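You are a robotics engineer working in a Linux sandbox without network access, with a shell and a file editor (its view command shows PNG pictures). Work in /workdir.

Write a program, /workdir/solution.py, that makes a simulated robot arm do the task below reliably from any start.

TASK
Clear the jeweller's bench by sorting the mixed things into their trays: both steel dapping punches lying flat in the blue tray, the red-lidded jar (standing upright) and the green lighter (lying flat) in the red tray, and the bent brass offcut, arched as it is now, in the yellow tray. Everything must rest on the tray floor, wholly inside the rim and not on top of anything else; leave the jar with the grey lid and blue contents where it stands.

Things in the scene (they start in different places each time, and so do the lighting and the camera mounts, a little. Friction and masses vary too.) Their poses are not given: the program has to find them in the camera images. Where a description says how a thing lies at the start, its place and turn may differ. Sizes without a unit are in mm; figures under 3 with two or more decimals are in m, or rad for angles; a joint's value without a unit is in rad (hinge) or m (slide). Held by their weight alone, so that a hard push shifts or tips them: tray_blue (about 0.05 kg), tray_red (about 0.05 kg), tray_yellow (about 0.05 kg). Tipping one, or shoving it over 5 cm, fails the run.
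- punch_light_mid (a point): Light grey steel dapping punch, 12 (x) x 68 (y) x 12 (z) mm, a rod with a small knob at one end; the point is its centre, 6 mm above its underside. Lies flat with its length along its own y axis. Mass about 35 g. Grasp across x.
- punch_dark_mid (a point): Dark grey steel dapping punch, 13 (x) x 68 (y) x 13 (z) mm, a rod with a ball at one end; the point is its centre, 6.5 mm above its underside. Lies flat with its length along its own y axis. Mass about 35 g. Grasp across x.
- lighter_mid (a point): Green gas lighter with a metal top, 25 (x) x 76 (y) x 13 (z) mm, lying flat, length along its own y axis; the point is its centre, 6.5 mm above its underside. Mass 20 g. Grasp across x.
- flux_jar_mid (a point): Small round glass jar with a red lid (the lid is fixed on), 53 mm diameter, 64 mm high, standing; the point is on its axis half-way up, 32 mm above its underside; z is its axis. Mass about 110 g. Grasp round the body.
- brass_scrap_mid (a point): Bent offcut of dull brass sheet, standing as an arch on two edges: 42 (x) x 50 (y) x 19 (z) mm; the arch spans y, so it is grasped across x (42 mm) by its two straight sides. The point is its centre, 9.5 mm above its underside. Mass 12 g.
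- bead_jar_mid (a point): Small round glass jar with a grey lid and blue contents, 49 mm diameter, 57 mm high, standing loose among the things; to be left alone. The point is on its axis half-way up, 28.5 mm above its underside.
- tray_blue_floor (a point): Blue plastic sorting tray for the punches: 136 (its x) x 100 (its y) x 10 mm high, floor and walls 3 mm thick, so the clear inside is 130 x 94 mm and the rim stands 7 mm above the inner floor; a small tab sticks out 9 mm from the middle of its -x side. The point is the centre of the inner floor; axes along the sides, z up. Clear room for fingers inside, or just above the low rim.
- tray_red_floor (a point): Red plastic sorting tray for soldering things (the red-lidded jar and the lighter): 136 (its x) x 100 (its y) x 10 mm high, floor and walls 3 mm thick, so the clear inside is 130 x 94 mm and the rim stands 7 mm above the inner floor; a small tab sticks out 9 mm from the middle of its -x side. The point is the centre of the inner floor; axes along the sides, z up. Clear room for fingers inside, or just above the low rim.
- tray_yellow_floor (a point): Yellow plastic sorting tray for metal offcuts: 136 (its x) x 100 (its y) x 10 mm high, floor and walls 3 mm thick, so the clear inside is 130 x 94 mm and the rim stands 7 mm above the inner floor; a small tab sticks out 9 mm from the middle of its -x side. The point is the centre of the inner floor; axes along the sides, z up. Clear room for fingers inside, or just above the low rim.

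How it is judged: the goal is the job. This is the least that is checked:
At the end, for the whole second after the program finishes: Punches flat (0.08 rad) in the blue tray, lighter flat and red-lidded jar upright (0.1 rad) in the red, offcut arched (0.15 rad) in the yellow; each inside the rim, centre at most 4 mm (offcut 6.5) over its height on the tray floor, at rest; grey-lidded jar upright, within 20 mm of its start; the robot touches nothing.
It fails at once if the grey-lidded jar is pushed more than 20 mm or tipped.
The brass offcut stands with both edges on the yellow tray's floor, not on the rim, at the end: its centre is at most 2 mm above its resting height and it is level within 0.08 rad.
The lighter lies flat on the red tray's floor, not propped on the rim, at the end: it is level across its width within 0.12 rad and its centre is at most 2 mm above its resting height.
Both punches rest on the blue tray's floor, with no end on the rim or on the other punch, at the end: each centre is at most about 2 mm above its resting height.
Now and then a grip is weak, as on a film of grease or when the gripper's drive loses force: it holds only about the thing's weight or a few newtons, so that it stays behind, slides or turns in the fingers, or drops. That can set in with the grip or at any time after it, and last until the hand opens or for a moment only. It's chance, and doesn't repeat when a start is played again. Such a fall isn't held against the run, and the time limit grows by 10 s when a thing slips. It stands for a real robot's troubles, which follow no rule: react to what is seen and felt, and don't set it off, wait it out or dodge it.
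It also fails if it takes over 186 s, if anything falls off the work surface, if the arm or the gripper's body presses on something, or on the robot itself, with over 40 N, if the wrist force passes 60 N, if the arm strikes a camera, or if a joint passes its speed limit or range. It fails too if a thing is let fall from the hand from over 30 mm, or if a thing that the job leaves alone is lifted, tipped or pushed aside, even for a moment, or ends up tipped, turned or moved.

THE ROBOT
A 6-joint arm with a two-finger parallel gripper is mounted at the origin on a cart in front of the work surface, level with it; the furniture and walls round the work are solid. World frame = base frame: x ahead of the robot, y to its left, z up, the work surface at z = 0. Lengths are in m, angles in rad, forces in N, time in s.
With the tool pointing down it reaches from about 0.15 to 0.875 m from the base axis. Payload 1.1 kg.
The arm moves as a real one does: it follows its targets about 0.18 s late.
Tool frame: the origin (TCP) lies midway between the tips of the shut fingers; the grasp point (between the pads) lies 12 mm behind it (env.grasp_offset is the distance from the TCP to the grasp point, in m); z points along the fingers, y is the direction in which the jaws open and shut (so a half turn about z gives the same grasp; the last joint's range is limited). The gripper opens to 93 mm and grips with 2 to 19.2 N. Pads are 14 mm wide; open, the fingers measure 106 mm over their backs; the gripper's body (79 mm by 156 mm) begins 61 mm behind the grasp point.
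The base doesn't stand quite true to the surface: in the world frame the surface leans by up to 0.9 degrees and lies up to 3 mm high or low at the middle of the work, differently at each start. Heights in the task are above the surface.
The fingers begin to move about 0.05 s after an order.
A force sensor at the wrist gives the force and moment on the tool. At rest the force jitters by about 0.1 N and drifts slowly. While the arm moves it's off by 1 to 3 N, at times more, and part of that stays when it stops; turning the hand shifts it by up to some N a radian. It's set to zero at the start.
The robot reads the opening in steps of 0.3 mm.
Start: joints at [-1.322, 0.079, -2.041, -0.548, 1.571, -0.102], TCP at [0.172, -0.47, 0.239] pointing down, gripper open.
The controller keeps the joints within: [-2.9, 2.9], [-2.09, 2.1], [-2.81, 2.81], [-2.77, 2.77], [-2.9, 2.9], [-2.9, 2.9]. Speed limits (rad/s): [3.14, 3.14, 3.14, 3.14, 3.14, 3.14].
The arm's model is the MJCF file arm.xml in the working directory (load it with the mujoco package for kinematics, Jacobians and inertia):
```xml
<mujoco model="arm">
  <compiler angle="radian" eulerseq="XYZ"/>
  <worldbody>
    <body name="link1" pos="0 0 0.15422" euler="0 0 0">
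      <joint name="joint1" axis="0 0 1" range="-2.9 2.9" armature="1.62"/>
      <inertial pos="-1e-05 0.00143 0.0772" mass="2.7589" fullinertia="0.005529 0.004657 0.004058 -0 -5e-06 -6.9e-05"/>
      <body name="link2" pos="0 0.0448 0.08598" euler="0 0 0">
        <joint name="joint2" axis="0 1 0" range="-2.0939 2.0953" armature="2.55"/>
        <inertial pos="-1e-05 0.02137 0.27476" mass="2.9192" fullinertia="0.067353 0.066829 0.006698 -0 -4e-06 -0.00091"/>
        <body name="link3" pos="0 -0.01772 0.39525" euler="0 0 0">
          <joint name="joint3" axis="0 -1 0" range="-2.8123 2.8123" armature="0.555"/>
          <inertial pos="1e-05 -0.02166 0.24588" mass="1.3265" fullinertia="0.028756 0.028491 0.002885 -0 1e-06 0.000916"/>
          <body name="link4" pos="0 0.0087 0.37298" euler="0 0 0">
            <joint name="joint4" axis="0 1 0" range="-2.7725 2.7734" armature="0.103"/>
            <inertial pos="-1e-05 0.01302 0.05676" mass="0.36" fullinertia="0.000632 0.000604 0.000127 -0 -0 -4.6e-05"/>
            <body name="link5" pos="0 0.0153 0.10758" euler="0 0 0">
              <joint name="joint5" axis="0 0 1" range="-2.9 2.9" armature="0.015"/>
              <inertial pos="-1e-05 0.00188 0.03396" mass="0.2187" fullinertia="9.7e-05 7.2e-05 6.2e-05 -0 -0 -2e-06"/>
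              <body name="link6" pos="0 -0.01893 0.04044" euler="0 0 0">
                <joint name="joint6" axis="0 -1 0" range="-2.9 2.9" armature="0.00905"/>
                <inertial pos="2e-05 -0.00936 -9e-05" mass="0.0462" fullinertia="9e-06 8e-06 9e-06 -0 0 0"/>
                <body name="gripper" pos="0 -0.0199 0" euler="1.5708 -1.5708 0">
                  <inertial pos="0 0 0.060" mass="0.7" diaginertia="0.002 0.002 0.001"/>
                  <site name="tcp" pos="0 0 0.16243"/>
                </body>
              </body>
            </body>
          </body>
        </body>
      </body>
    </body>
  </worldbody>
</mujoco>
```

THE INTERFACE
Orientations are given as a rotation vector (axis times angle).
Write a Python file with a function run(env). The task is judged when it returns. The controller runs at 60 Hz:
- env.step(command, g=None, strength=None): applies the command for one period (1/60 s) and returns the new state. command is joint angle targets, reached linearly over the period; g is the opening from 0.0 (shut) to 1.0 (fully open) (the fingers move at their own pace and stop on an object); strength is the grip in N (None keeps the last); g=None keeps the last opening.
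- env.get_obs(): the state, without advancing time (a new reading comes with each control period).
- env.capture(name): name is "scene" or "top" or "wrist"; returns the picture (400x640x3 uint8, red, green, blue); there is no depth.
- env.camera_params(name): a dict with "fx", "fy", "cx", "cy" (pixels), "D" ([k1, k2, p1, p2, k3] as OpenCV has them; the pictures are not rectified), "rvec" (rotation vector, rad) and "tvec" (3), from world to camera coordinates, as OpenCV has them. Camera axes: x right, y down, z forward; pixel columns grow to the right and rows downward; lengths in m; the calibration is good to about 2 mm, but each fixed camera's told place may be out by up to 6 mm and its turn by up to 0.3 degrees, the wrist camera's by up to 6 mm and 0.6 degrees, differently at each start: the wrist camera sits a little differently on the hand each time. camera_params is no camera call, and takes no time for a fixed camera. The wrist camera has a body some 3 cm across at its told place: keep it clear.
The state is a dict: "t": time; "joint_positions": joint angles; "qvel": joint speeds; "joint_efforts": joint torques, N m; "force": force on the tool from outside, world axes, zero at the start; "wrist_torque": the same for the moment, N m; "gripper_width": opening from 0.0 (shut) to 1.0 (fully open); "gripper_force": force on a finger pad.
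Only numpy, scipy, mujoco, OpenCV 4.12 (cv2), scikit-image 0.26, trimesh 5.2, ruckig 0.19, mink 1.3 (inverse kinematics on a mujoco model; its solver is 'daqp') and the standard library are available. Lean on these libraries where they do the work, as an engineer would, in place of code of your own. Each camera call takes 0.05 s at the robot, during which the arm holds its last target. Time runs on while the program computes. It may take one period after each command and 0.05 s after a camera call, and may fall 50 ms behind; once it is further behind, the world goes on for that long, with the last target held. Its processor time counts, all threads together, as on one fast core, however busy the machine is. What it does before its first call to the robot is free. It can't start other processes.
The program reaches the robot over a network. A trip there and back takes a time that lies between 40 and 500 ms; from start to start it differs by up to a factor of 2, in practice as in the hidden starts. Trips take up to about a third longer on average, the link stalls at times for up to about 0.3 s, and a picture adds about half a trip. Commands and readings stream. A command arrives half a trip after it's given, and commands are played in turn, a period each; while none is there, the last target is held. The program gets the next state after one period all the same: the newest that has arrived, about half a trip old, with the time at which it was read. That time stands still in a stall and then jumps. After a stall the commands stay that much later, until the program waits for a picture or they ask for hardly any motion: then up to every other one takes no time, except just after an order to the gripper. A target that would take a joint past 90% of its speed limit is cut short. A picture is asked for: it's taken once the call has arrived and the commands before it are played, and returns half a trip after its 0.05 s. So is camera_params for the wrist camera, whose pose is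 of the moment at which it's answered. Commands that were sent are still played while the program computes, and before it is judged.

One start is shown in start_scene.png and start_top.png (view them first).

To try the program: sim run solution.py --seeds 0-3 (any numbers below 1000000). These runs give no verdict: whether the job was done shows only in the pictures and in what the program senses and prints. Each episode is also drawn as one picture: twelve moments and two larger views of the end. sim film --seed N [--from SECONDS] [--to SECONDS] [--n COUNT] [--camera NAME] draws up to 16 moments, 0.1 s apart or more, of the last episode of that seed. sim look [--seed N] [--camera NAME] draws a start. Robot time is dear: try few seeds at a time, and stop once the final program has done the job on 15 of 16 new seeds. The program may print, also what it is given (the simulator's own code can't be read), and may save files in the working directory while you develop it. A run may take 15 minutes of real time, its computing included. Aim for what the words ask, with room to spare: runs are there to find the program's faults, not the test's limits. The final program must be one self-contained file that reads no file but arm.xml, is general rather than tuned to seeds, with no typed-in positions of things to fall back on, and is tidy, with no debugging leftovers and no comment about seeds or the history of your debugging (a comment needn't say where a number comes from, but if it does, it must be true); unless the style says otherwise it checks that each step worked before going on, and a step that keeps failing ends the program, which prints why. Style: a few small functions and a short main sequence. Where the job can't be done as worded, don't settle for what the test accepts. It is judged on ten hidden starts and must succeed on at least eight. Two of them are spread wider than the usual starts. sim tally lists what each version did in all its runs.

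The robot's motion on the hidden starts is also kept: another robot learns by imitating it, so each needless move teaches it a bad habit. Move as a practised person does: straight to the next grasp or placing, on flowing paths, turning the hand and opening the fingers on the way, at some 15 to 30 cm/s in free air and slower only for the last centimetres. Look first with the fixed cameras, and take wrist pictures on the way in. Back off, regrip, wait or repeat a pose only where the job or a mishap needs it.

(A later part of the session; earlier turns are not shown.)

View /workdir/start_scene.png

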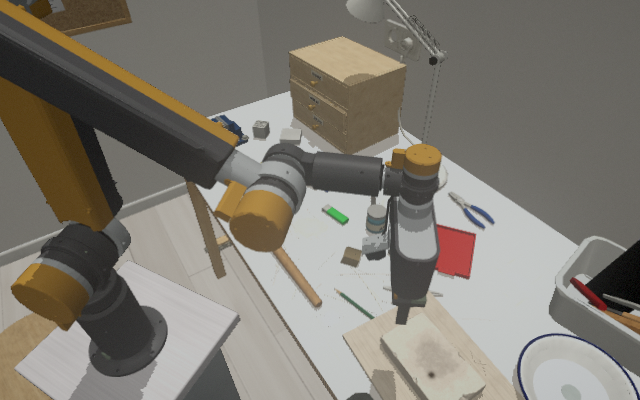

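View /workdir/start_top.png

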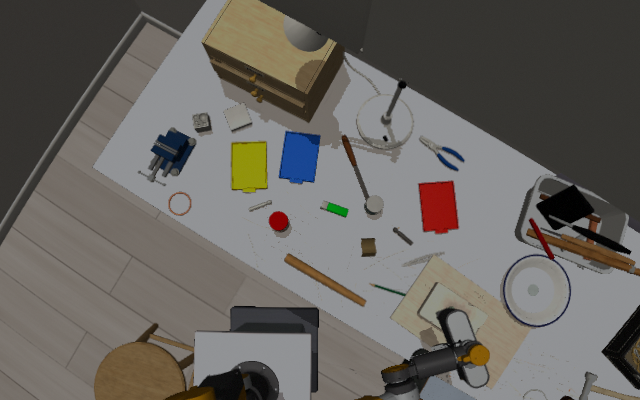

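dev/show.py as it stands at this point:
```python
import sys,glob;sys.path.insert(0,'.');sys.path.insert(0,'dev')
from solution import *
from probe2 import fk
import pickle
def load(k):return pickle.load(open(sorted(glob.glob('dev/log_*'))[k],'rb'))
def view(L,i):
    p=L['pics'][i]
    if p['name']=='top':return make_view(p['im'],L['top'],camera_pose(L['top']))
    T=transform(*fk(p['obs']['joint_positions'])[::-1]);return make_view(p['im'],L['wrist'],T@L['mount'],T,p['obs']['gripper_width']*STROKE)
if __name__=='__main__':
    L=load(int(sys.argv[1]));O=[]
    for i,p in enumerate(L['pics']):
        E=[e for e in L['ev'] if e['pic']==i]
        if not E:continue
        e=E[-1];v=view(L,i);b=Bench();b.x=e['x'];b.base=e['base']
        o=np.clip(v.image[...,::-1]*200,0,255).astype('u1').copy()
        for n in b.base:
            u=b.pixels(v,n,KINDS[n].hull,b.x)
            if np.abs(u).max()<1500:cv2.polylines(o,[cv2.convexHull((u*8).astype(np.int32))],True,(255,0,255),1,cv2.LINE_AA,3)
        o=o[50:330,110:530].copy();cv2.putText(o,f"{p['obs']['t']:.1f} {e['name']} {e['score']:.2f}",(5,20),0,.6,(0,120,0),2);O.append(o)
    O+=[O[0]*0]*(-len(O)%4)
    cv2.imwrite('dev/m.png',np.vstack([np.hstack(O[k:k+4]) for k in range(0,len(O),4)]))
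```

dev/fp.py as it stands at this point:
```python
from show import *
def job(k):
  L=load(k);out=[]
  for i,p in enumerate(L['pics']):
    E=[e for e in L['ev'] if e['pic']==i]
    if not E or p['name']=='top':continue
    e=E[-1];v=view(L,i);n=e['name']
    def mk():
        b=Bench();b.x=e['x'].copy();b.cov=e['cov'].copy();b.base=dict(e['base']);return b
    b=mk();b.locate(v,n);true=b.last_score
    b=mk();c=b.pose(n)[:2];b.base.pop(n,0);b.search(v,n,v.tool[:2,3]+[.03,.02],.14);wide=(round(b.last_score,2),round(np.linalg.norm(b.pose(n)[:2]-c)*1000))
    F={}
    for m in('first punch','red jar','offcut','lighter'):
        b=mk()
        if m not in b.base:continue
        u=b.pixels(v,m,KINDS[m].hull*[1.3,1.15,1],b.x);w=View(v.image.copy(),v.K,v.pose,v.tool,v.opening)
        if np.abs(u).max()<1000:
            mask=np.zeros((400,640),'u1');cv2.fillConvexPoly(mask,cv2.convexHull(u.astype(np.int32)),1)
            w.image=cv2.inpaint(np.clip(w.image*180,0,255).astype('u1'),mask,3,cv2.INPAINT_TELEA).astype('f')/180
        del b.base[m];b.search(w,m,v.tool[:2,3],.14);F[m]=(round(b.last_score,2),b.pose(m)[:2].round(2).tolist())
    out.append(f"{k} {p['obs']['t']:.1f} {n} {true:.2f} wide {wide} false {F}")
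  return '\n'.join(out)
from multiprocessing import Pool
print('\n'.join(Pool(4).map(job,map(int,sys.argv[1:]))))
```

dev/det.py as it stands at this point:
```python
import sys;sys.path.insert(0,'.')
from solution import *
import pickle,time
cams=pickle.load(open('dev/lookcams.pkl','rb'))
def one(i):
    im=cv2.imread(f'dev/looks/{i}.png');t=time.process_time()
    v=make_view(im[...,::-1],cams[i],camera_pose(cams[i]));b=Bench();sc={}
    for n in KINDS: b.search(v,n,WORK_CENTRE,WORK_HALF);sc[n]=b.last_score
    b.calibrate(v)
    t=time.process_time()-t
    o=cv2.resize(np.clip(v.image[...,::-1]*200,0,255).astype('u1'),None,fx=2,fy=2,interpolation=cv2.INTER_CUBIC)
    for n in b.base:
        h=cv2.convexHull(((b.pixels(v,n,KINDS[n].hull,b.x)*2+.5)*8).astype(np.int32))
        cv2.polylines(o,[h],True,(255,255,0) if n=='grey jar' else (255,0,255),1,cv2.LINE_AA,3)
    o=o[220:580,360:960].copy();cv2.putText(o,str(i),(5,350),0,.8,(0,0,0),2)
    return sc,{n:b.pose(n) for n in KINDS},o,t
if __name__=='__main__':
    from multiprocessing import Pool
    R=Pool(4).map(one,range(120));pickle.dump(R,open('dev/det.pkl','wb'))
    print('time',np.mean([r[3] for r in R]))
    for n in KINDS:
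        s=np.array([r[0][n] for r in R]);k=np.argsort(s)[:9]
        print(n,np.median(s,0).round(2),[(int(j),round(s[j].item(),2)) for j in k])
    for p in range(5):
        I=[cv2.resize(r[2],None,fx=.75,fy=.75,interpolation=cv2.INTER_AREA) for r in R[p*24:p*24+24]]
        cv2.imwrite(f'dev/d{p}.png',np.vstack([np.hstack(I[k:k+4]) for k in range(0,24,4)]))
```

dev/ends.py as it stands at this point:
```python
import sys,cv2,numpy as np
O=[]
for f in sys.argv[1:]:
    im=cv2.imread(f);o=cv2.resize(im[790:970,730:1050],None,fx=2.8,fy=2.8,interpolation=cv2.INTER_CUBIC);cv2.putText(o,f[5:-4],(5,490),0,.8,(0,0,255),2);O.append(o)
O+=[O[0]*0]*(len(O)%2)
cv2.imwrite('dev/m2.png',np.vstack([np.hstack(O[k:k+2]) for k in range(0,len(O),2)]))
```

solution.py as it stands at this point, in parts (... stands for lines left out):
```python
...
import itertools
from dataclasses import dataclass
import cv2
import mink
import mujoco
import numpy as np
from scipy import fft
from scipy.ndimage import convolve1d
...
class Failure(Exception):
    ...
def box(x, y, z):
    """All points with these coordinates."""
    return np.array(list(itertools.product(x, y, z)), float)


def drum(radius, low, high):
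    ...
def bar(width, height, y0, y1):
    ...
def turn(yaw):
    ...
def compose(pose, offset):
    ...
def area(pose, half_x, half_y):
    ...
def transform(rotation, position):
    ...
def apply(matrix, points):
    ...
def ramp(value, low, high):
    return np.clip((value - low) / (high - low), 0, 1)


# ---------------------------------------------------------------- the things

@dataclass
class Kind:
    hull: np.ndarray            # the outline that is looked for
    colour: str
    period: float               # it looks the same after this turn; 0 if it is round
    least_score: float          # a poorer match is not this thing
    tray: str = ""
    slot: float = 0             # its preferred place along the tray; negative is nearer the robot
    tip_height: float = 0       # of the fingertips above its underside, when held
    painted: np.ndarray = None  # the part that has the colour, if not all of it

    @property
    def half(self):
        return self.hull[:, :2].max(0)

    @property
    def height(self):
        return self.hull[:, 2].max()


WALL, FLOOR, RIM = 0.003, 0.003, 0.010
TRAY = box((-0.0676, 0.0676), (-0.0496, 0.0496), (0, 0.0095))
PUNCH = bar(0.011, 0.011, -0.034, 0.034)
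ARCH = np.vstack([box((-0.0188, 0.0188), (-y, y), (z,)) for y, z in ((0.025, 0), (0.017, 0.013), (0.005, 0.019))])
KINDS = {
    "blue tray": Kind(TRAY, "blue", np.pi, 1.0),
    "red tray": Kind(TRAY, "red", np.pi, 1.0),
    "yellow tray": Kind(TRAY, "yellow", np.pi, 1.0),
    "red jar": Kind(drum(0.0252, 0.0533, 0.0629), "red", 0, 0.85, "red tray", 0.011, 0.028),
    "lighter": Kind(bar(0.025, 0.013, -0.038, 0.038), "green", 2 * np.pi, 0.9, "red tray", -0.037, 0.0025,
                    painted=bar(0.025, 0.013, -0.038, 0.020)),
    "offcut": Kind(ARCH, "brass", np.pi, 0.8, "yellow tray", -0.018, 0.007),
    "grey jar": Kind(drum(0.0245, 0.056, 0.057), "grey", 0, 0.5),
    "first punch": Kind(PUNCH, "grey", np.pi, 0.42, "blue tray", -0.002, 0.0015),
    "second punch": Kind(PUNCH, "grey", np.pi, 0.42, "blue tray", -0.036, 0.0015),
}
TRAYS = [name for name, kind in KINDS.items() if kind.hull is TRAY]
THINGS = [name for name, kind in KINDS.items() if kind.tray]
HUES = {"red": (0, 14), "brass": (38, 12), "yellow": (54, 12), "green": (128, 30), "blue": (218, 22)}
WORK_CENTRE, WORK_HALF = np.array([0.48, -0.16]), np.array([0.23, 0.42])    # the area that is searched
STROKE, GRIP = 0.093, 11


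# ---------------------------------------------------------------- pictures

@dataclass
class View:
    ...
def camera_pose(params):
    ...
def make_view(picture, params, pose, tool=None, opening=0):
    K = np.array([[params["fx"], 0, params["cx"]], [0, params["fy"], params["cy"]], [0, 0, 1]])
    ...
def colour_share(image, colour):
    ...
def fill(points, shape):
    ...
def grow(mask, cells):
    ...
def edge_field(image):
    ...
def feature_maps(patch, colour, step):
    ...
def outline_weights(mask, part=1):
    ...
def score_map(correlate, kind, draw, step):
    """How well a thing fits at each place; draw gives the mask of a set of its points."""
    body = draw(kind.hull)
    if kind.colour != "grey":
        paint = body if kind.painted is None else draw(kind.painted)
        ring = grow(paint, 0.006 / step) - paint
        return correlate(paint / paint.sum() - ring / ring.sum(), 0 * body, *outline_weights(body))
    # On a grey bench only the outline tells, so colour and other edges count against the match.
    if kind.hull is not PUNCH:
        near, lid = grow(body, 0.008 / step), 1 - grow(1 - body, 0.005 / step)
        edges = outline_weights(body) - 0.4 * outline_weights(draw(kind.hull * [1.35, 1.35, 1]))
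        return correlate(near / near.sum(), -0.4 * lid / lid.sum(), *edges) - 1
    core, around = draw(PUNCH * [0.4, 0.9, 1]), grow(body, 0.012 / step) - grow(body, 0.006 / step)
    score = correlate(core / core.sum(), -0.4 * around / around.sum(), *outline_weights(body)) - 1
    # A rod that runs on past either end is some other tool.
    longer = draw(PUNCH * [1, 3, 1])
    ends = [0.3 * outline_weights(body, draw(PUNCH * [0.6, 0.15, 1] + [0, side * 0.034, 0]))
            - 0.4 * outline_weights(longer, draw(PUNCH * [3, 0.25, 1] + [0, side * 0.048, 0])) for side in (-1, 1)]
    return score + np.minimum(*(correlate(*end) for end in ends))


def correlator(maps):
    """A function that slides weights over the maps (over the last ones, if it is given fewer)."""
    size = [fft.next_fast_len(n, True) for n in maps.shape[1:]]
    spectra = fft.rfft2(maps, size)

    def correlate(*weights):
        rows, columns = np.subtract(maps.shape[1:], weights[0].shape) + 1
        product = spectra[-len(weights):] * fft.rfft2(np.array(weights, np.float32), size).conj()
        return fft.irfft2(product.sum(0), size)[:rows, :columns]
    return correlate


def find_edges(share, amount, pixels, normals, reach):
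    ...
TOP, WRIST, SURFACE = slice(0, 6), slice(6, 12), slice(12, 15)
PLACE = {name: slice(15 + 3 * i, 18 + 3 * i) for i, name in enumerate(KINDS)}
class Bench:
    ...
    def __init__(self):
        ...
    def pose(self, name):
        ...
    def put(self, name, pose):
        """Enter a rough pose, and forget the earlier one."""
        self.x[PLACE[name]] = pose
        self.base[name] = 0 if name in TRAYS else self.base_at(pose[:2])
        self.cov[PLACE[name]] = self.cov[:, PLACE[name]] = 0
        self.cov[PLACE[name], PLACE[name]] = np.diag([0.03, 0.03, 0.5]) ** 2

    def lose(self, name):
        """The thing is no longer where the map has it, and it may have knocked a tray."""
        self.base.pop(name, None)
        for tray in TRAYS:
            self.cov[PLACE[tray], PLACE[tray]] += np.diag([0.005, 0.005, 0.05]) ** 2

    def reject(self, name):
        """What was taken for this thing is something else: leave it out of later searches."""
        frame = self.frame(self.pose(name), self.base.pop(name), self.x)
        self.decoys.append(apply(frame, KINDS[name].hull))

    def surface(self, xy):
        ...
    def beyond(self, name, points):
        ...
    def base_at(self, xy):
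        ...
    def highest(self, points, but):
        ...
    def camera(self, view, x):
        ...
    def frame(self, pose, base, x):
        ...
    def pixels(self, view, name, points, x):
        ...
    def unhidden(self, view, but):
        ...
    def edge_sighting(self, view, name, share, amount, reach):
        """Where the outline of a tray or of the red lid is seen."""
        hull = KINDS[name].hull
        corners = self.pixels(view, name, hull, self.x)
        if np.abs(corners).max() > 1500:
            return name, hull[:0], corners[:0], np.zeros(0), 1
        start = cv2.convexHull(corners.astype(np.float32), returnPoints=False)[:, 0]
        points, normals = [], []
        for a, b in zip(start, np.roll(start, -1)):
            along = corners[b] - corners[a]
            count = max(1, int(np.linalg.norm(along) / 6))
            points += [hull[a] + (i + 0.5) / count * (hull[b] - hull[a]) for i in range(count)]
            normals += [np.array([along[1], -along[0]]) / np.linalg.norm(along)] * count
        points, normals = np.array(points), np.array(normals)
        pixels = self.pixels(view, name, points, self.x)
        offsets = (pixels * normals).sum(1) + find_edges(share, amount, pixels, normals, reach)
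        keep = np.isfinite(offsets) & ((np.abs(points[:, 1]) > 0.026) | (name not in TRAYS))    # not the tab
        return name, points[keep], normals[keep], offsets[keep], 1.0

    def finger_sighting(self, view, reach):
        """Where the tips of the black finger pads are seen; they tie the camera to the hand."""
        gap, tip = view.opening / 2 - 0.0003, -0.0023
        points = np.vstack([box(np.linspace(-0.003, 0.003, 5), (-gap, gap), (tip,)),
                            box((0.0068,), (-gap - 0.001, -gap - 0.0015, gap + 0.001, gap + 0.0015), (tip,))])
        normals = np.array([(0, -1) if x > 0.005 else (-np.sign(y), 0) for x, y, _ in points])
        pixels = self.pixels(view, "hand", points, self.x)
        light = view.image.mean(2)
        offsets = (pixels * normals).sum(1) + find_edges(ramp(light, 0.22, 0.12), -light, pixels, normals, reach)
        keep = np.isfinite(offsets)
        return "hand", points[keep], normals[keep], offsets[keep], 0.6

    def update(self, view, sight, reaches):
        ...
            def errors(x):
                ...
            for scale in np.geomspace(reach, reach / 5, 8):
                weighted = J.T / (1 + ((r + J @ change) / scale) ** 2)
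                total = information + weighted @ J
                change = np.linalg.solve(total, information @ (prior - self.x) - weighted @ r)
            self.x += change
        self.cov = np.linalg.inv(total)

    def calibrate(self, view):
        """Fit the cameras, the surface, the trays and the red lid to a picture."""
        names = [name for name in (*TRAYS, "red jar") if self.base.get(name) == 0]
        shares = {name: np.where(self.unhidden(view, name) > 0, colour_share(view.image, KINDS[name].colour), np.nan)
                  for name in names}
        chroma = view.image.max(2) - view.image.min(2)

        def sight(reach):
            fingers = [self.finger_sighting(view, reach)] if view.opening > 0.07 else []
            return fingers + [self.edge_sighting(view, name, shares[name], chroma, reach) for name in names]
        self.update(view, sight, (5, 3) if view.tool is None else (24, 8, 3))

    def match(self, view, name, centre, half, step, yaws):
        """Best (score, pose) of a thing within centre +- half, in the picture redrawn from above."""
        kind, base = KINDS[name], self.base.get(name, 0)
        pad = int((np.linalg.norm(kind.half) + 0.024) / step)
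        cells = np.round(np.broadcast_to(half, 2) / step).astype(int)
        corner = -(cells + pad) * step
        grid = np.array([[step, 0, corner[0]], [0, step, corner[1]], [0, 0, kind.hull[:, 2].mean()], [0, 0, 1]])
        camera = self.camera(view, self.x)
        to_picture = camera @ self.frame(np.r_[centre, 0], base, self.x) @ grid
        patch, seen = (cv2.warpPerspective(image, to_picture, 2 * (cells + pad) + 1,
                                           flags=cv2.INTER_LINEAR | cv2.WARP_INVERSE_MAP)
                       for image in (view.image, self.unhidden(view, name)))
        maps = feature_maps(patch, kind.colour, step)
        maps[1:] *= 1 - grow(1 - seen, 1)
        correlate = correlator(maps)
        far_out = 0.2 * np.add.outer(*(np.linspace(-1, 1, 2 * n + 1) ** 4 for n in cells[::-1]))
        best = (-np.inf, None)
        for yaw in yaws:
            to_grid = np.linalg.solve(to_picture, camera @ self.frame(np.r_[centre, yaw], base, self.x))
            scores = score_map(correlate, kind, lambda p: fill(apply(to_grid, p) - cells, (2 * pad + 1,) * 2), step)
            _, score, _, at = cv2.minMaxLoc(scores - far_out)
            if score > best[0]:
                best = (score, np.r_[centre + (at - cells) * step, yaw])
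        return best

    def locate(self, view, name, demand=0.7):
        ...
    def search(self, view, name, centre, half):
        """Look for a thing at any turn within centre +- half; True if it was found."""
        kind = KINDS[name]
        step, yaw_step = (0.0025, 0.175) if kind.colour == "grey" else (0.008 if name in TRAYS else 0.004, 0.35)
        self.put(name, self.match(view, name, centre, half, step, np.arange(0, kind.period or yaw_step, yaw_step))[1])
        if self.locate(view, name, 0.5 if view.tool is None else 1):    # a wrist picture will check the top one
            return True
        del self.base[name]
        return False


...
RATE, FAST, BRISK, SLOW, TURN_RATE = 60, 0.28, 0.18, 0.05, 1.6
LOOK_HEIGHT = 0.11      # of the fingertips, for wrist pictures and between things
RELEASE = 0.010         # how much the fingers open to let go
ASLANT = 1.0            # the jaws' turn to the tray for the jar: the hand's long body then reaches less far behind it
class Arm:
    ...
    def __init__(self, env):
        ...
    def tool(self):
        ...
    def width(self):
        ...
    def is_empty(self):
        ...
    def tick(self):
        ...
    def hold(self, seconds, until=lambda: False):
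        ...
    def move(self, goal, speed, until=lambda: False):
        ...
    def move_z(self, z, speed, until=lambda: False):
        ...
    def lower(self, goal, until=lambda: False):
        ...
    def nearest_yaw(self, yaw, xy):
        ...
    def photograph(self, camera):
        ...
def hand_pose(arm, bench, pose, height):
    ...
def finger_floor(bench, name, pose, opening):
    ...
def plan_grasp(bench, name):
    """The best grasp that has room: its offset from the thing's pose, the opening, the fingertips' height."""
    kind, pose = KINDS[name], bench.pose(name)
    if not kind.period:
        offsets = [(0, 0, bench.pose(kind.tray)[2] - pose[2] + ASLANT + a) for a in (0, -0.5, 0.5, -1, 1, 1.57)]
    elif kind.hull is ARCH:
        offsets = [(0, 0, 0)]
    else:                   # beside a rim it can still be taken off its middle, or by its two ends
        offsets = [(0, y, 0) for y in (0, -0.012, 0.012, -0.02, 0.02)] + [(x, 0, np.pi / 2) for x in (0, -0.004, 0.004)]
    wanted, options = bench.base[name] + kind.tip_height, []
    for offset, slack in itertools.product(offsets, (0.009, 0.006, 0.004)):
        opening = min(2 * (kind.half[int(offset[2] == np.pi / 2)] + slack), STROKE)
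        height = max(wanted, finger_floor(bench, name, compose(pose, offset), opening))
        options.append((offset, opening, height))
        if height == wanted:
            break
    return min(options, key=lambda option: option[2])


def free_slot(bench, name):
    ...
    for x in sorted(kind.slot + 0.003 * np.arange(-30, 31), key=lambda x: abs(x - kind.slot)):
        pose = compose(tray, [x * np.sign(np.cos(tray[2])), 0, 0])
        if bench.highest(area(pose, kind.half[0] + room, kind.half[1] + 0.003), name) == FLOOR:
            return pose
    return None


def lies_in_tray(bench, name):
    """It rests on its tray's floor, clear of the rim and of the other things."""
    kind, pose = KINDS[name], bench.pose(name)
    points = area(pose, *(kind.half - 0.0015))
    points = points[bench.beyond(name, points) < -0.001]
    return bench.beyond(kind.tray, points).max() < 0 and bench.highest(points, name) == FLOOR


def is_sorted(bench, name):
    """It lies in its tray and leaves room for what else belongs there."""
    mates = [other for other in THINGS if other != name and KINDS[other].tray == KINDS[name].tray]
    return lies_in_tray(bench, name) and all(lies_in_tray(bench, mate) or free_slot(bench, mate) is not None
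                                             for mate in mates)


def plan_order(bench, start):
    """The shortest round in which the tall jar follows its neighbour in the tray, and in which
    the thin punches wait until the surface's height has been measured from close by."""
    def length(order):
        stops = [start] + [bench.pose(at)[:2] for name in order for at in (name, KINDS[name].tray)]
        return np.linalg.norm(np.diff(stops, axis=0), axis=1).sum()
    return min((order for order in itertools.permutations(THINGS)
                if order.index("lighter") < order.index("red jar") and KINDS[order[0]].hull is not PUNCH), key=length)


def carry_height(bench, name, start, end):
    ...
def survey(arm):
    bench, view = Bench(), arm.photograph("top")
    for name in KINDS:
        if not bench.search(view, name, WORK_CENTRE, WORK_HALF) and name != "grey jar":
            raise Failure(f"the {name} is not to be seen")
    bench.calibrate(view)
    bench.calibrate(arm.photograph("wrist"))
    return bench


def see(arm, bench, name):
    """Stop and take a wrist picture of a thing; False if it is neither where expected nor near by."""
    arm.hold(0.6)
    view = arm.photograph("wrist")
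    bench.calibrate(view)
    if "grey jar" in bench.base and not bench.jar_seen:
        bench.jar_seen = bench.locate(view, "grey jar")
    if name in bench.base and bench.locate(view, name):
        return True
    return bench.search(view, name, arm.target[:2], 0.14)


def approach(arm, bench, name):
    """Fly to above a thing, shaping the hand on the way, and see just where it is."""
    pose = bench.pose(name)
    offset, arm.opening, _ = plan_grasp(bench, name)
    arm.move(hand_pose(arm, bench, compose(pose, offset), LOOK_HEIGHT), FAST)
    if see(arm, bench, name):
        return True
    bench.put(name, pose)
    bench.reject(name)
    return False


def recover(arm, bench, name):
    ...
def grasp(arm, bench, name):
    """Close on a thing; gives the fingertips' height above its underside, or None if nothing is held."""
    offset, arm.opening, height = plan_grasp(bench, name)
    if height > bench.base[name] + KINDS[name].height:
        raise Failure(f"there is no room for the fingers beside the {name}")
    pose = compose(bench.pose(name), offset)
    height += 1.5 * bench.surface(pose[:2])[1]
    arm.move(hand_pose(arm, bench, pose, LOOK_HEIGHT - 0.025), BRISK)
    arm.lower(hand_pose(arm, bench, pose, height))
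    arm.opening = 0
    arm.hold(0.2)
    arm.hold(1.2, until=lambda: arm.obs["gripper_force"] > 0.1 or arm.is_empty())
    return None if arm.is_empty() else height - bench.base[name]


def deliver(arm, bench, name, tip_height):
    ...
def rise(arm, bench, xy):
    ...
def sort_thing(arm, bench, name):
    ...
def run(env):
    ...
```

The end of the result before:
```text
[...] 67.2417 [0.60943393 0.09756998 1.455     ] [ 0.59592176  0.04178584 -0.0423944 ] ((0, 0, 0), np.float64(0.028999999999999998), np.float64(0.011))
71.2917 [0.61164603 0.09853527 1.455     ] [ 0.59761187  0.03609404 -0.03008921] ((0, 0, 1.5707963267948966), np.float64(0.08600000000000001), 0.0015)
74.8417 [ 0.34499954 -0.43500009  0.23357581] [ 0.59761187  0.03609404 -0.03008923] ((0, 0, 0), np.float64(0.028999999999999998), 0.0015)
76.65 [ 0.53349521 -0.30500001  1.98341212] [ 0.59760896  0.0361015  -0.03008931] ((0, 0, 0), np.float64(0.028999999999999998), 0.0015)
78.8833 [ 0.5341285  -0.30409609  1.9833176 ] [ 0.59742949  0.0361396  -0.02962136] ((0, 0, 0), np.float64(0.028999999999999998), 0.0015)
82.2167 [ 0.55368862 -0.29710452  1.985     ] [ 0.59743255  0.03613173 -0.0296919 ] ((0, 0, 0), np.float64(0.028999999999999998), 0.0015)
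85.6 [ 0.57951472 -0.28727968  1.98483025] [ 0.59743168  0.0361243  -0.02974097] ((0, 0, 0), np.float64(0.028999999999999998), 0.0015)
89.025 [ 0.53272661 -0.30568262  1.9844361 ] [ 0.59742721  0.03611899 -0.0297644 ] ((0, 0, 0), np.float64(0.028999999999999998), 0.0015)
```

```bash
cd /workdir; sim film --seed 6 --from 62.5 --to 71.5 --n 16 --camera wrist
```

View /workdir/pics/part_2_6.png

```text
picture: /workdir/pics/part_2_6.png
```

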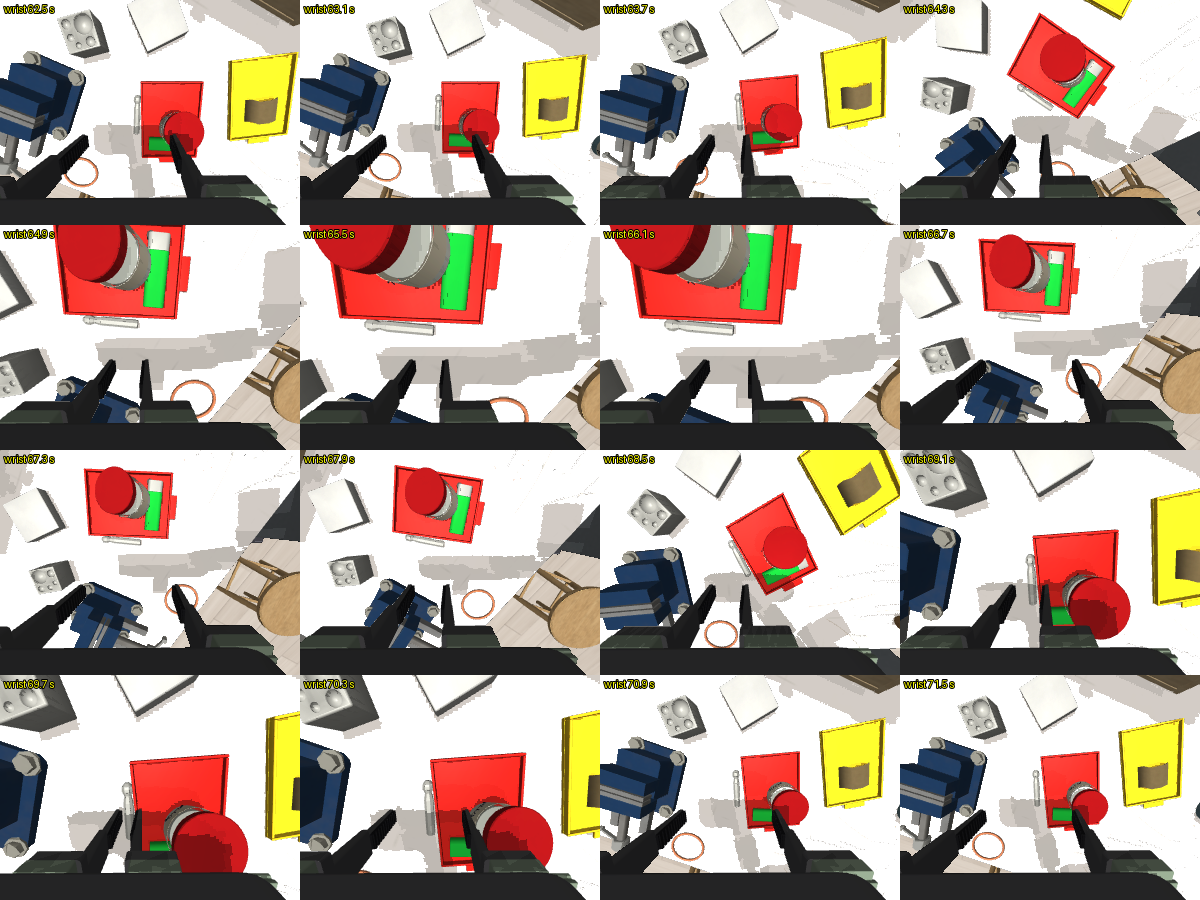

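```bash
cd /workdir; python - <<'E'
s=open('solution.py').read()
def rep(a,b):
    global s
    assert s.count(a)==1,(a,s.count(a));s=s.replace(a,b)
rep("np.array([0.48, -0.16]), np.array([0.23, 0.42])","np.array([0.48, -0.17]), np.array([0.22, 0.42])")
rep('"red tray", 0.011,','"red tray", 0.019,')
# punch score
rep('''    score = correlate(core / core.sum(), -0.4 * around / around.sum(), *outline_weights(body)) - 1
    # A rod that runs on past either end is some other tool.
''','''    score = correlate(core / core.sum(), -0.4 * around / around.sum(), *outline_weights(body)) - 1
    # One side alone is the edge of a shadow; a rod that runs on past either end is some other tool.
    left, right = (outline_weights(body, draw(PUNCH * [1, 0.9, 1] + [x, 0, 0])) for x in (-0.0065, 0.0065))
    score -= WS * np.abs(correlate(*(left - right)))
''')
s=s.replace("def correlator","WS = 0.25\n\n\ndef correlator")
rep('''        maps[1:] *= 1 - grow(1 - seen, 1)
''','''        maps[1:] *= 1 - grow(1 - seen, 1)
        places = box(*(np.arange(-n, n + 1) * step for n in cells[::-1] + pad), (0,))[:, 1::-1] + centre
        for tray in TRAYS if kind.colour == "grey" else ():     # a rim says nothing about what lies beside it
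            maps[1:] *= (np.abs(self.beyond(tray, places) + WALL / 2) > WALL).reshape(seen.shape)
''')
rep('''    return np.array(list(itertools.product(x, y, z)), float)''','''    return np.stack(np.meshgrid(x, y, z, indexing="ij"), -1).reshape(-1, 3).astype(float)''')
rep('''        far_out = 0.2 * np.add.outer(*(np.linspace(-1, 1, 2 * n + 1) ** 4 for n in cells[::-1]))
''','''        places = places.reshape(*seen.shape, 2)[pad:-pad, pad:-pad]
        far_out = 0.2 * (((places - centre) / half) ** 4).sum(2) + (np.abs(places - WORK_CENTRE) > WORK_HALF).any(2)
''')
rep("best = (score, np.r_[centre + (at - cells) * step, yaw])","best = (score, np.r_[places[at[::-1]], yaw])")
rep("arm.target[:2], 0.14)","arm.target[:2], 0.12)")
rep("        self.decoys.append(apply(frame, KINDS[name].hull))","        hull = KINDS[name].hull\n        self.decoys.append(apply(frame, hull * [1.2, 4 if hull is PUNCH else 1, 1]))")
# fingers
rep('''        light = view.image.mean(2)
        offsets = (pixels * normals).sum(1) + find_edges(ramp(light, 0.22, 0.12), -light, pixels, normals, reach)
''','''        light = view.image.mean(2)
        dark = -2 * np.log(np.clip(light, 0.15, 0.65))
        offsets = (pixels * normals).sum(1) + find_edges(dark, -light, pixels, normals, reach)
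''')
rep('''    def calibrate(self, view):
        """Fit the cameras, the surface, the trays and the red lid to a picture."""''','''    def needs_fingers(self):
        """The wrist camera's height above the fingertips is still to be measured."""
        return self.cov[WRIST, WRIST][2, 2] > 0.0007 ** 2

    def calibrate(self, view, fingers=False):
        """Fit the cameras, the surface, the trays and the red lid to a picture."""''')
rep('''            fingers = [self.finger_sighting(view, reach)] if view.opening > 0.07 else []
            return fingers + [self.edge_sighting(view, name, shares[name], chroma, reach) for name in names]
''','''            edges = [self.edge_sighting(view, name, shares[name], chroma, reach) for name in names]
            return edges + [self.finger_sighting(view, reach)] if fingers else edges
''')
rep('''    view = arm.photograph("wrist")
    bench.calibrate(view)
''','''    view = arm.photograph("wrist")
    bench.calibrate(view, fingers=view.opening > 0.95 * STROKE)
''')
rep('''    offset, arm.opening, _ = plan_grasp(bench, name)
''','''    offset, opening, _ = plan_grasp(bench, name)
    arm.opening = STROKE if bench.needs_fingers() else opening      # wide open, both pads show
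''')
# planning
rep("for x in (0, -0.004, 0.004)]","for x in (0, -0.003, 0.003, -0.006, 0.006)]")
rep('''        offsets = [(0, y, 0) for y in (0, -0.012, 0.012, -0.02, 0.02)] + [(x''','''        offsets = [(0, y, 0) for y in (0, -0.012, 0.012, -0.02, 0.02)]
        offsets += [(x''')
a=s.index("def lies_in_tray");b=s.index("def plan_order")
s=s[:a]+'''def can_grasp(bench, name):
    return plan_grasp(bench, name)[2] < bench.base[name] + KINDS[name].height - 0.004


def lies_in_tray(bench, name, margin):
    """It is inside its tray, and this far from the rim and from the other things."""
    kind = KINDS[name]
    points = area(bench.pose(name), *(kind.half + margin))
    points = points[bench.beyond(name, points) < margin + 1e-6]
    return bench.beyond(kind.tray, points).max() < 0 and bench.highest(points, name) == FLOOR


def is_sorted(bench, name):
    """It rests on its tray's floor, and leaves room for what else belongs there."""
    kind = KINDS[name]
    if not kind.period:     # a jar that leans on something shows only by its lid being out of place
        slot = free_slot(bench, name)
        return slot is not None and np.linalg.norm(bench.pose(name)[:2] - slot[:2]) < 0.006
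    mates = [other for other in THINGS if other != name and KINDS[other].tray == kind.tray]
    return (lies_in_tray(bench, name, 0.002 if can_grasp(bench, name) else -0.0015)
            and all(lies_in_tray(bench, mate, -0.0015) or free_slot(bench, mate) is not None for mate in mates))


'''+s[b:]
rep('''    offset, arm.opening, height = plan_grasp(bench, name)
    if height > bench.base[name] + KINDS[name].height:
        raise Failure(f"there is no room for the fingers beside the {name}")
''','''    if not can_grasp(bench, name):
        raise Failure(f"there is no room for the fingers beside the {name}")
    offset, arm.opening, height = plan_grasp(bench, name)
''')
a=s.index("def rise");b=s.index("def run")
s=s[:a]+'''def rise(arm, bench):
    arm.move_z(bench.surface(arm.target[:2])[0] + LOOK_HEIGHT, BRISK)


def go_back(arm, bench):
    """Go to look at the place where the hand was found empty, and open it once it is clear."""
    xy = arm.tool()[:2, 3]
    z = bench.surface(xy)[0] + LOOK_HEIGHT
    arm.move_z(max(arm.target[2], z - 0.01), BRISK)
    arm.move(np.r_[xy, z, arm.target[3]], BRISK)
    arm.hold(0.15)
    arm.opening = STROKE


def sort_thing(arm, bench, name):
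    """Move a thing until it is seen to lie in its tray."""
    seen = approach(arm, bench, name)
    for tries_left in range(6, -1, -1):
        if not seen:
            recover(arm, bench, name)
        if is_sorted(bench, name):
            return
        if not tries_left:
            raise Failure(f"the {name} is still not in the {KINDS[name].tray}")
        tip_height = grasp(arm, bench, name)
        if tip_height is None:
            print(f"the fingers shut on nothing where the {name} seemed to be")
            bench.reject(name)
            go_back(arm, bench)
        elif deliver(arm, bench, name, tip_height):
            rise(arm, bench)
        else:
            print(f"the {name} slipped out")
            bench.loosen_trays()
            go_back(arm, bench)
        seen = see(arm, bench, name)


'''+s[b:]
rep('''    def lose(self, name):
        """The thing is no longer where the map has it, and it may have knocked a tray."""
        self.base.pop(name, None)
''','''    def loosen_trays(self):
        """Allow for a falling thing having knocked a tray."""
''')
open('solution.py','w').write(s)
E
cat > dev/fp.py <<'E'
from show import *
import solution as S
def job(a):
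  k,ws=a;S.WS=ws;L=load(k);out=[]
  for i,p in enumerate(L['pics']):
    E=[e for e in L['ev'] if e['pic']==i]
    if not E or p['name']=='top':continue
    e=E[-1];v=view(L,i);n=e['name']
    if k==12 and p['obs']['t']>64 or k==9 and p['obs']['t']>20:continue
    def mk():
        b=Bench();b.x=e['x'].copy();b.cov=e['cov'].copy();b.base=dict(e['base']);return b
    if k==12 and p['obs']['t']>62:e['x'][PLACE[n]]=[.6095,.0976,1.5]
    if 'punch' in n and e['ok']:
        b=mk();b.locate(v,n);true=b.last_score
        b=mk();c=b.pose(n)[:2];b.base.pop(n,0);b.search(v,n,c+[.04,.04],.12);out.append(('true',k,p['obs']['t'],e['base'][n],true,np.linalg.norm(b.pose(n)[:2]-c)))
    elif 'punch' not in n:
        KINDS['x']=KINDS['first punch'];b=mk()
        b.decoys=[apply(b.frame(b.pose('first punch'),0,b.x),PUNCH*[1.3,1.15,1.3])];del b.base['first punch']
        b.search(v,'first punch',v.tool[:2,3],.12);out.append(('false',k,p['obs']['t'],0,b.last_score,b.pose('first punch')[:2].round(2).tolist()));del KINDS['x']
  return out
from multiprocessing import Pool
for ws in(0,.25,.5):
  R=sum(Pool(4).map(job,[(k,ws) for k in range(len(glob.glob('dev/log_*')))]),[])
  for nm,f in(('bench',lambda r:r[0]=='true' and not r[3]),('tray',lambda r:r[0]=='true' and r[3])):print(ws,nm,[(r[1],round(r[2]),round(r[4],2)) for r in sorted(filter(f,R),key=lambda r:r[4])[:7]])
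  print('  wide wrong',[(r[1],r[2]) for r in R if r[0]=='true' and r[5]>.006])
  print('  false',[(round(r[4],2),r[5]) for r in sorted([r for r in R if r[0]=='false'],key=lambda r:-r[4])[:9]])
E
OMP_NUM_THREADS=1 python dev/fp.py; cp dev/det.pkl dev/det_ref.pkl; OMP_NUM_THREADS=1 python dev/det.py | tail -5; cat > dev/cmp.py <<'E'
import pickle,numpy as np
A,B=[pickle.load(open(f'dev/{f}.pkl','rb')) for f in('det_ref','det')]
for i,(a,b) in enumerate(zip(A,B)):
    for n,p in a[1].items():
        d=min(np.linalg.norm(b[1][m][:2]-p[:2]) for m in b[1] if m[-5:]==n[-5:])
        if d>.006:print(i,n,p.round(3),round(d,3))
E
python dev/cmp.py; python - <<'E'
import sys;sys.path.insert(0,'dev')
from show import *
np.set_printoptions(precision=2,linewidth=200,suppress=True)
for k in (9,10,11,12):
    L=load(k)
    for i,p in enumerate(L['pics']):
        if i>1 and p['name']=='wrist' and p['obs']['gripper_width']>.95 and any(e['pic']==i for e in L['ev']):
            e=[e for e in L['ev'] if e['pic']==i][0];b=Bench();b.base={};v=view(L,i);b.x[9:12]=e['x'][9:12];b.cov[9:12,9:12]=np.eye(3)*1e-7
            b.calibrate(v,True);print(k,i,len(b.finger_sighting(v,3)[1]),b.x[6:9]*1000,e['x'][6:9]*1000,b.needs_fingers(),np.sqrt(b.cov[8,8])*1000)
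E
```

```text
0 bench [(8, 37, 0.47), (5, 25, 0.53), (12, 63, 0.55), (7, 35, 0.56), (9, 16, 0.59), (6, 12, 0.6), (6, 19, 0.64)]
0 tray [(2, 33, 0.47), (5, 24, 0.5), (7, 42, 0.54), (5, 30, 0.54), (2, 17, 0.55), (4, 48, 0.55), (4, 41, 0.56)]
  wide wrong [(8, 37.125), (12, 63.05)]
  false [(0.66, [0.52, -0.2]), (0.58, [0.51, -0.2]), (0.57, [0.55, -0.3]), (0.56, [0.52, -0.32]), (0.55, [0.58, -0.29]), (0.53, [0.51, 0.03]), (0.52, [0.58, -0.29]), (0.52, [0.39, 0.13]), (0.5, [0.52, -0.31])]
0.25 bench [(8, 37, 0.42), (12, 63, 0.45), (5, 25, 0.52), (7, 35, 0.54), (9, 16, 0.56), (6, 12, 0.59), (6, 19, 0.59)]
0.25 tray [(2, 33, 0.45), (5, 24, 0.5), (4, 48, 0.52), (5, 30, 0.53), (4, 41, 0.53), (7, 42, 0.53), (2, 17, 0.53)]
  wide wrong [(12, 63.05)]
  false [(0.58, [0.51, -0.2]), (0.56, [0.55, -0.3]), (0.55, [0.51, -0.2]), (0.54, [0.58, -0.29]), (0.52, [0.52, -0.32]), (0.52, [0.39, 0.13]), (0.51, [0.58, -0.29]), (0.5, [0.52, -0.31]), (0.5, [0.53, -0.31])]
0.5 bench [(8, 37, 0.39), (12, 63, 0.4), (5, 25, 0.52), (7, 35, 0.53), (9, 16, 0.54), (6, 19, 0.56), (6, 12, 0.58)]
0.5 tray [(2, 33, 0.43), (5, 24, 0.5), (4, 48, 0.5), (4, 41, 0.5), (5, 30, 0.51), (7, 42, 0.52), (2, 17, 0.52)]
  wide wrong [(12, 63.05)]
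  false [(0.56, [0.55, -0.3]), (0.55, [0.51, -0.2]), (0.53, [0.58, -0.29]), (0.53, [0.51, -0.2]), (0.51, [0.39, 0.13]), (0.5, [0.52, -0.32]), (0.5, [0.52, -0.31]), (0.49, [0.53, -0.31]), (0.48, [0.4, -0.36])]
lighter 1.6 [(64, 1.48), (56, 1.51), (22, 1.51), (114, 1.52), (71, 1.53), (53, 1.53), (61, 1.53), (67, 1.54), (29, 1.54)]
offcut 1.61 [(79, 1.05), (67, 1.39), (100, 1.4), (71, 1.4), (54, 1.41), (90, 1.43), (68, 1.43), (41, 1.44), (58, 1.46)]
grey jar 0.51 [(82, 0.36), (6, 0.38), (64, 0.39), (15, 0.4), (56, 0.4), (40, 0.41), (30, 0.42), (24, 0.42), (4, 0.42)]
first punch 0.93 [(67, 0.71), (68, 0.71), (76, 0.78), (90, 0.82), (44, 0.83), (87, 0.84), (53, 0.85), (20, 0.85), (106, 0.85)]
second punch 0.8 [(27, 0.26), (52, 0.52), (44, 0.57), (76, 0.59), (55, 0.6), (7, 0.62), (97, 0.64), (67, 0.65), (90, 0.65)]
27 second punch [ 0.34  -0.435  0.   ] 0.222
67 second punch [ 0.44  -0.079  2.8  ] 0.006
76 second punch [ 0.532 -0.307  1.867] 0.234
9 3 14 [ 1.88 -0.22  2.2 ] [ 1.92 -0.3   2.33] False 0.3424129206223908
9 6 14 [1.71 0.03 2.12] [ 1.7  -0.08  2.25] False 0.34565479774833735
10 3 14 [-2.9  -1.14  2.36] [-3.45  1.39  0.34] False 0.3433016511331058
10 6 7 [-1.76  4.27 -1.34] [-2.79  1.66  2.02] True 3.186207715762565
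10 9 14 [-2.49 -1.22  2.4 ] [-2.93 -0.9   1.29] False 0.3465776529594106
10 12 13 [-2.44 -1.2   2.34] [-2.62 -0.41  1.9 ] False 0.3985588290690652
10 14 13 [-2.43 -1.09  2.53] [-2.56 -0.66  2.06] False 0.4039834356200665
11 3 14 [ 1.54 -2.08  1.67] [ 1.58 -2.04  1.66] False 0.3484873362551868
11 6 14 [ 2.06 -2.08  1.9 ] [ 2.07 -1.93  2.05] False 0.35477148438404793
11 9 14 [ 2.11 -2.03  1.63] [ 2.02 -1.92  1.97] False 0.3598866571563962
11 12 14 [ 2.03 -1.98  1.84] [ 2.02 -1.89  1.98] False 0.3532105751672946
11 14 12 [ -0.19  -4.45 -14.81] [ 1.95 -1.85  1.95] True 0.7106946693612012
12 3 12 [-3.78 -1.83  0.11] [-2.91 -1.1   5.  ] False 0.408045123291492
12 6 14 [-2.66 -0.87  4.97] [-2.73 -0.94  5.12] False 0.3369163706082905
12 10 14 [-2.48 -0.81  5.06] [-2.52 -0.97  5.12] False 0.3340663716538433
12 13 14 [-2.45 -0.99  4.87] [-2.53 -1.02  5.14] False 0.34017657340158064
12 16 10 [ 1.35 -2.31 -3.11] [-2.49 -1.03  5.15] False 0.6276622516177593
12 17 14 [-2.45 -1.07  5.21] [-2.49 -1.05  5.17] False 0.34327833152870946
12 18 13 [-2.36 -1.01  4.97] [-2.45 -1.04  5.16] False 0.3335986228873954
12 22 14 [-2.42 -1.21  5.06] [-2.48 -1.33  5.21] False 0.33469435996731717
12 23 14 [-2.39 -1.15  5.  ] [-2.48 -1.33  5.19] False 0.3421236627516664
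12 24 13 [  6.55  -4.42 -14.38] [-2.49 -1.33  5.18] True 0.9509791041274932
```

```bash
cd /workdir; python - <<'E'
s=open('solution.py').read()
def rep(a,b):
    global s
    assert s.count(a)==1,(a,s.count(a));s=s.replace(a,b)
rep('''        places = box(*(np.arange(-n, n + 1) * step for n in cells[::-1] + pad), (0,))[:, 1::-1] + centre
        for tray in TRAYS if kind.colour == "grey" else ():     # a rim says nothing about what lies beside it
            maps[1:] *= (np.abs(self.beyond(tray, places) + WALL / 2) > WALL).reshape(seen.shape)
''','')
rep("        places = places.reshape(*seen.shape, 2)[pad:-pad, pad:-pad]\n","        places = centre + np.dstack(np.meshgrid(*(np.arange(-n, n + 1) * step for n in cells)))\n")
rep('''        light = view.image.mean(2)
        dark = -2 * np.log(np.clip(light, 0.15, 0.65))
''','''        light = view.image.max(2)
        dark = -2 * np.log(np.clip(light, 0.09, 0.6))
''')
rep('''    def calibrate(self, view, fingers=False):''','''    def measure_fingers(self, view):
        """Tie the wrist camera to the wide open fingers, if all of their tips' edges show and agree."""
        before = self.x.copy(), self.cov
        self.update(view, lambda reach: [self.finger_sighting(view, reach)], (18, 6, 3))
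        _, points, normals, offsets, _ = self.finger_sighting(view, 3)
        misses = (self.pixels(view, "hand", points, self.x) * normals).sum(1) - offsets
        if (np.abs(misses) < 0.7).sum() < 13 or np.abs(self.x[WRIST][:3]).max() > 0.009:
            self.x, self.cov = before

    def calibrate(self, view):''')
rep('''
        def sight(reach):
            edges = [self.edge_sighting(view, name, shares[name], chroma, reach) for name in names]
            return edges + [self.finger_sighting(view, reach)] if fingers else edges
        self.update(view, sight, (5, 3) if view.tool is None else (24, 8, 3))
''','''        self.update(view, lambda reach: [self.edge_sighting(view, n, shares[n], chroma, reach) for n in names],
                    (5, 3) if view.tool is None else (24, 8, 3))
''')
rep('''    bench.calibrate(view, fingers=view.opening > 0.95 * STROKE)
''','''    if bench.needs_fingers() and view.opening > 0.95 * STROKE:
        bench.measure_fingers(view)
    bench.calibrate(view)
''')
open('solution.py','w').write(s)
E
sed -i 's/for ws in(0,.25,.5)/for ws in(0,.25)/' dev/fp.py; OMP_NUM_THREADS=1 python dev/fp.py;OMP_NUM_THREADS=1 python dev/det.py | tail -1;python dev/cmp.py; cat > dev/fing.py <<'E'
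from show import *
np.set_printoptions(precision=2,linewidth=200,suppress=True)
for k in range(len(glob.glob('dev/log_*'))):
    L=load(k);e=L['ev'][-1];r=[]
    for i,p in enumerate(L['pics']):
        if p['name']=='wrist' and p['obs']['gripper_width']>.95:
            b=Bench();v=view(L,i);b.x[9:12]=e['x'][9:12];b.cov[9:12,9:12]=np.eye(3)*1e-5
            b.measure_fingers(v);r.append('--' if b.needs_fingers() else '%.1f'%((b.x[8]-e['x'][8])*1000))
    print(k,r)
E
python dev/fing.py
```

```text
0 bench [(8, 37, 0.47), (5, 25, 0.53), (7, 35, 0.56), (9, 16, 0.59), (6, 12, 0.6), (12, 63, 0.62), (6, 19, 0.64)]
0 tray [(2, 33, 0.48), (5, 24, 0.52), (11, 62, 0.53), (7, 42, 0.53), (2, 17, 0.54), (4, 48, 0.55), (5, 30, 0.55)]
  wide wrong [(5, 23.8167), (5, 30.1917), (8, 37.125)]
  false [(0.66, [0.52, -0.2]), (0.58, [0.51, -0.2]), (0.57, [0.55, -0.3]), (0.56, [0.52, -0.32]), (0.55, [0.58, -0.29]), (0.53, [0.51, 0.03]), (0.52, [0.58, -0.29]), (0.52, [0.39, 0.13]), (0.5, [0.52, -0.31])]
0.25 bench [(8, 37, 0.42), (5, 25, 0.52), (7, 35, 0.54), (9, 16, 0.56), (6, 12, 0.59), (6, 19, 0.59), (12, 63, 0.6)]
0.25 tray [(2, 33, 0.46), (5, 24, 0.51), (11, 62, 0.52), (4, 48, 0.52), (7, 42, 0.52), (2, 17, 0.53), (4, 41, 0.53)]
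  wide wrong [(5, 30.1917), (12, 63.05)]
  false [(0.58, [0.51, -0.2]), (0.56, [0.55, -0.3]), (0.55, [0.51, -0.2]), (0.54, [0.58, -0.29]), (0.52, [0.52, -0.32]), (0.52, [0.39, 0.13]), (0.51, [0.58, -0.29]), (0.5, [0.52, -0.31]), (0.5, [0.53, -0.31])]
second punch 0.8 [(27, 0.26), (52, 0.52), (44, 0.57), (76, 0.59), (55, 0.6), (7, 0.62), (97, 0.64), (67, 0.65), (90, 0.65)]
27 second punch [ 0.34  -0.435  0.   ] 0.222
67 second punch [ 0.44  -0.079  2.8  ] 0.006
76 second punch [ 0.532 -0.307  1.867] 0.234
0 ['--']
1 ['-0.6']
2 ['-0.2']
3 ['-0.2']
4 ['-0.5']
5 ['-0.4']
6 ['--']
7 ['-0.1']
8 ['-0.0']
9 ['-0.3', '-0.1', '-0.1']
10 ['--', '0.4', '--', '0.3', '0.3', '0.4']
11 ['-0.3', '-0.1', '-0.1', '-0.2', '-0.1', '-0.0']
12 ['-0.2', '0.2', '-0.0', '-0.0', '-0.1', '-0.1', '0.1', '-0.1', '-0.1', '-0.1', '-0.1']
```

```bash
cd /workdir; python - <<'E'
s=open('solution.py').read()
def rep(a,b):
    global s
    assert s.count(a)==1,(a,s.count(a));s=s.replace(a,b)
rep('''        step, yaw_step = (0.0025, 0.175) if kind.colour == "grey" else (0.008 if name in TRAYS else 0.004, 0.35)
''','''        step, yaw_step = 0.008 if name in TRAYS else 0.004, 0.35
        if kind.colour == "grey":
            step, yaw_step = (0.0025, 0.175) if view.tool is None else (0.0015, 0.13)
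''')
rep('''    bench.calibrate(arm.photograph("wrist"))
''','''    bench.calibrate(arm.photograph("wrist"))
''')
rep('''    if bench.needs_fingers() and view.opening > 0.95 * STROKE:
        bench.measure_fingers(view)
''','')
rep('''        names = [name for name in (*TRAYS''','''        if self.needs_fingers() and view.opening > 0.95 * STROKE:
            self.measure_fingers(view)
        names = [name for name in (*TRAYS''')
open('solution.py','w').write(s)
import pickle,cv2,numpy as np
R=pickle.load(open('dev/det.pkl','rb'));print(R[76][1]['second punch'],R[27][1]['second punch'])
cv2.imwrite('dev/m2.png',np.hstack([R[76][2],R[27][2]]))
E
OMP_NUM_THREADS=1 python dev/fp.py
```

View /workdir/dev/m2.png

```text
[ 0.33651551 -0.43613543  0.05858973] [ 0.52099026 -0.30640273  2.27484749]
0 bench [(8, 37, 0.47), (5, 25, 0.53), (7, 35, 0.56), (9, 16, 0.59), (6, 12, 0.6), (12, 63, 0.62), (6, 19, 0.64)]
0 tray [(2, 33, 0.48), (5, 24, 0.52), (11, 62, 0.53), (7, 42, 0.53), (2, 17, 0.54), (4, 48, 0.55), (5, 30, 0.55)]
  wide wrong [(5, 30.1917)]
  false [(0.67, [0.51, -0.2]), (0.59, [0.51, -0.2]), (0.58, [0.58, -0.29]), (0.55, [0.52, -0.32]), (0.55, [0.58, -0.29]), (0.55, [0.54, -0.3]), (0.52, [0.39, 0.13]), (0.52, [0.53, -0.31]), (0.51, [0.53, -0.31])]
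0.25 bench [(8, 37, 0.42), (5, 25, 0.52), (7, 35, 0.54), (9, 16, 0.56), (6, 12, 0.59), (6, 19, 0.59), (12, 63, 0.6)]
0.25 tray [(2, 33, 0.46), (5, 24, 0.51), (11, 62, 0.52), (4, 48, 0.52), (7, 42, 0.52), (2, 17, 0.53), (4, 41, 0.53)]
  wide wrong [(5, 30.1917)]
  false [(0.59, [0.51, -0.2]), (0.58, [0.58, -0.29]), (0.55, [0.51, -0.2]), (0.55, [0.54, -0.3]), (0.54, [0.58, -0.29]), (0.51, [0.53, -0.31]), (0.51, [0.52, -0.32]), (0.51, [0.39, 0.13]), (0.49, [0.39, -0.36])]
```

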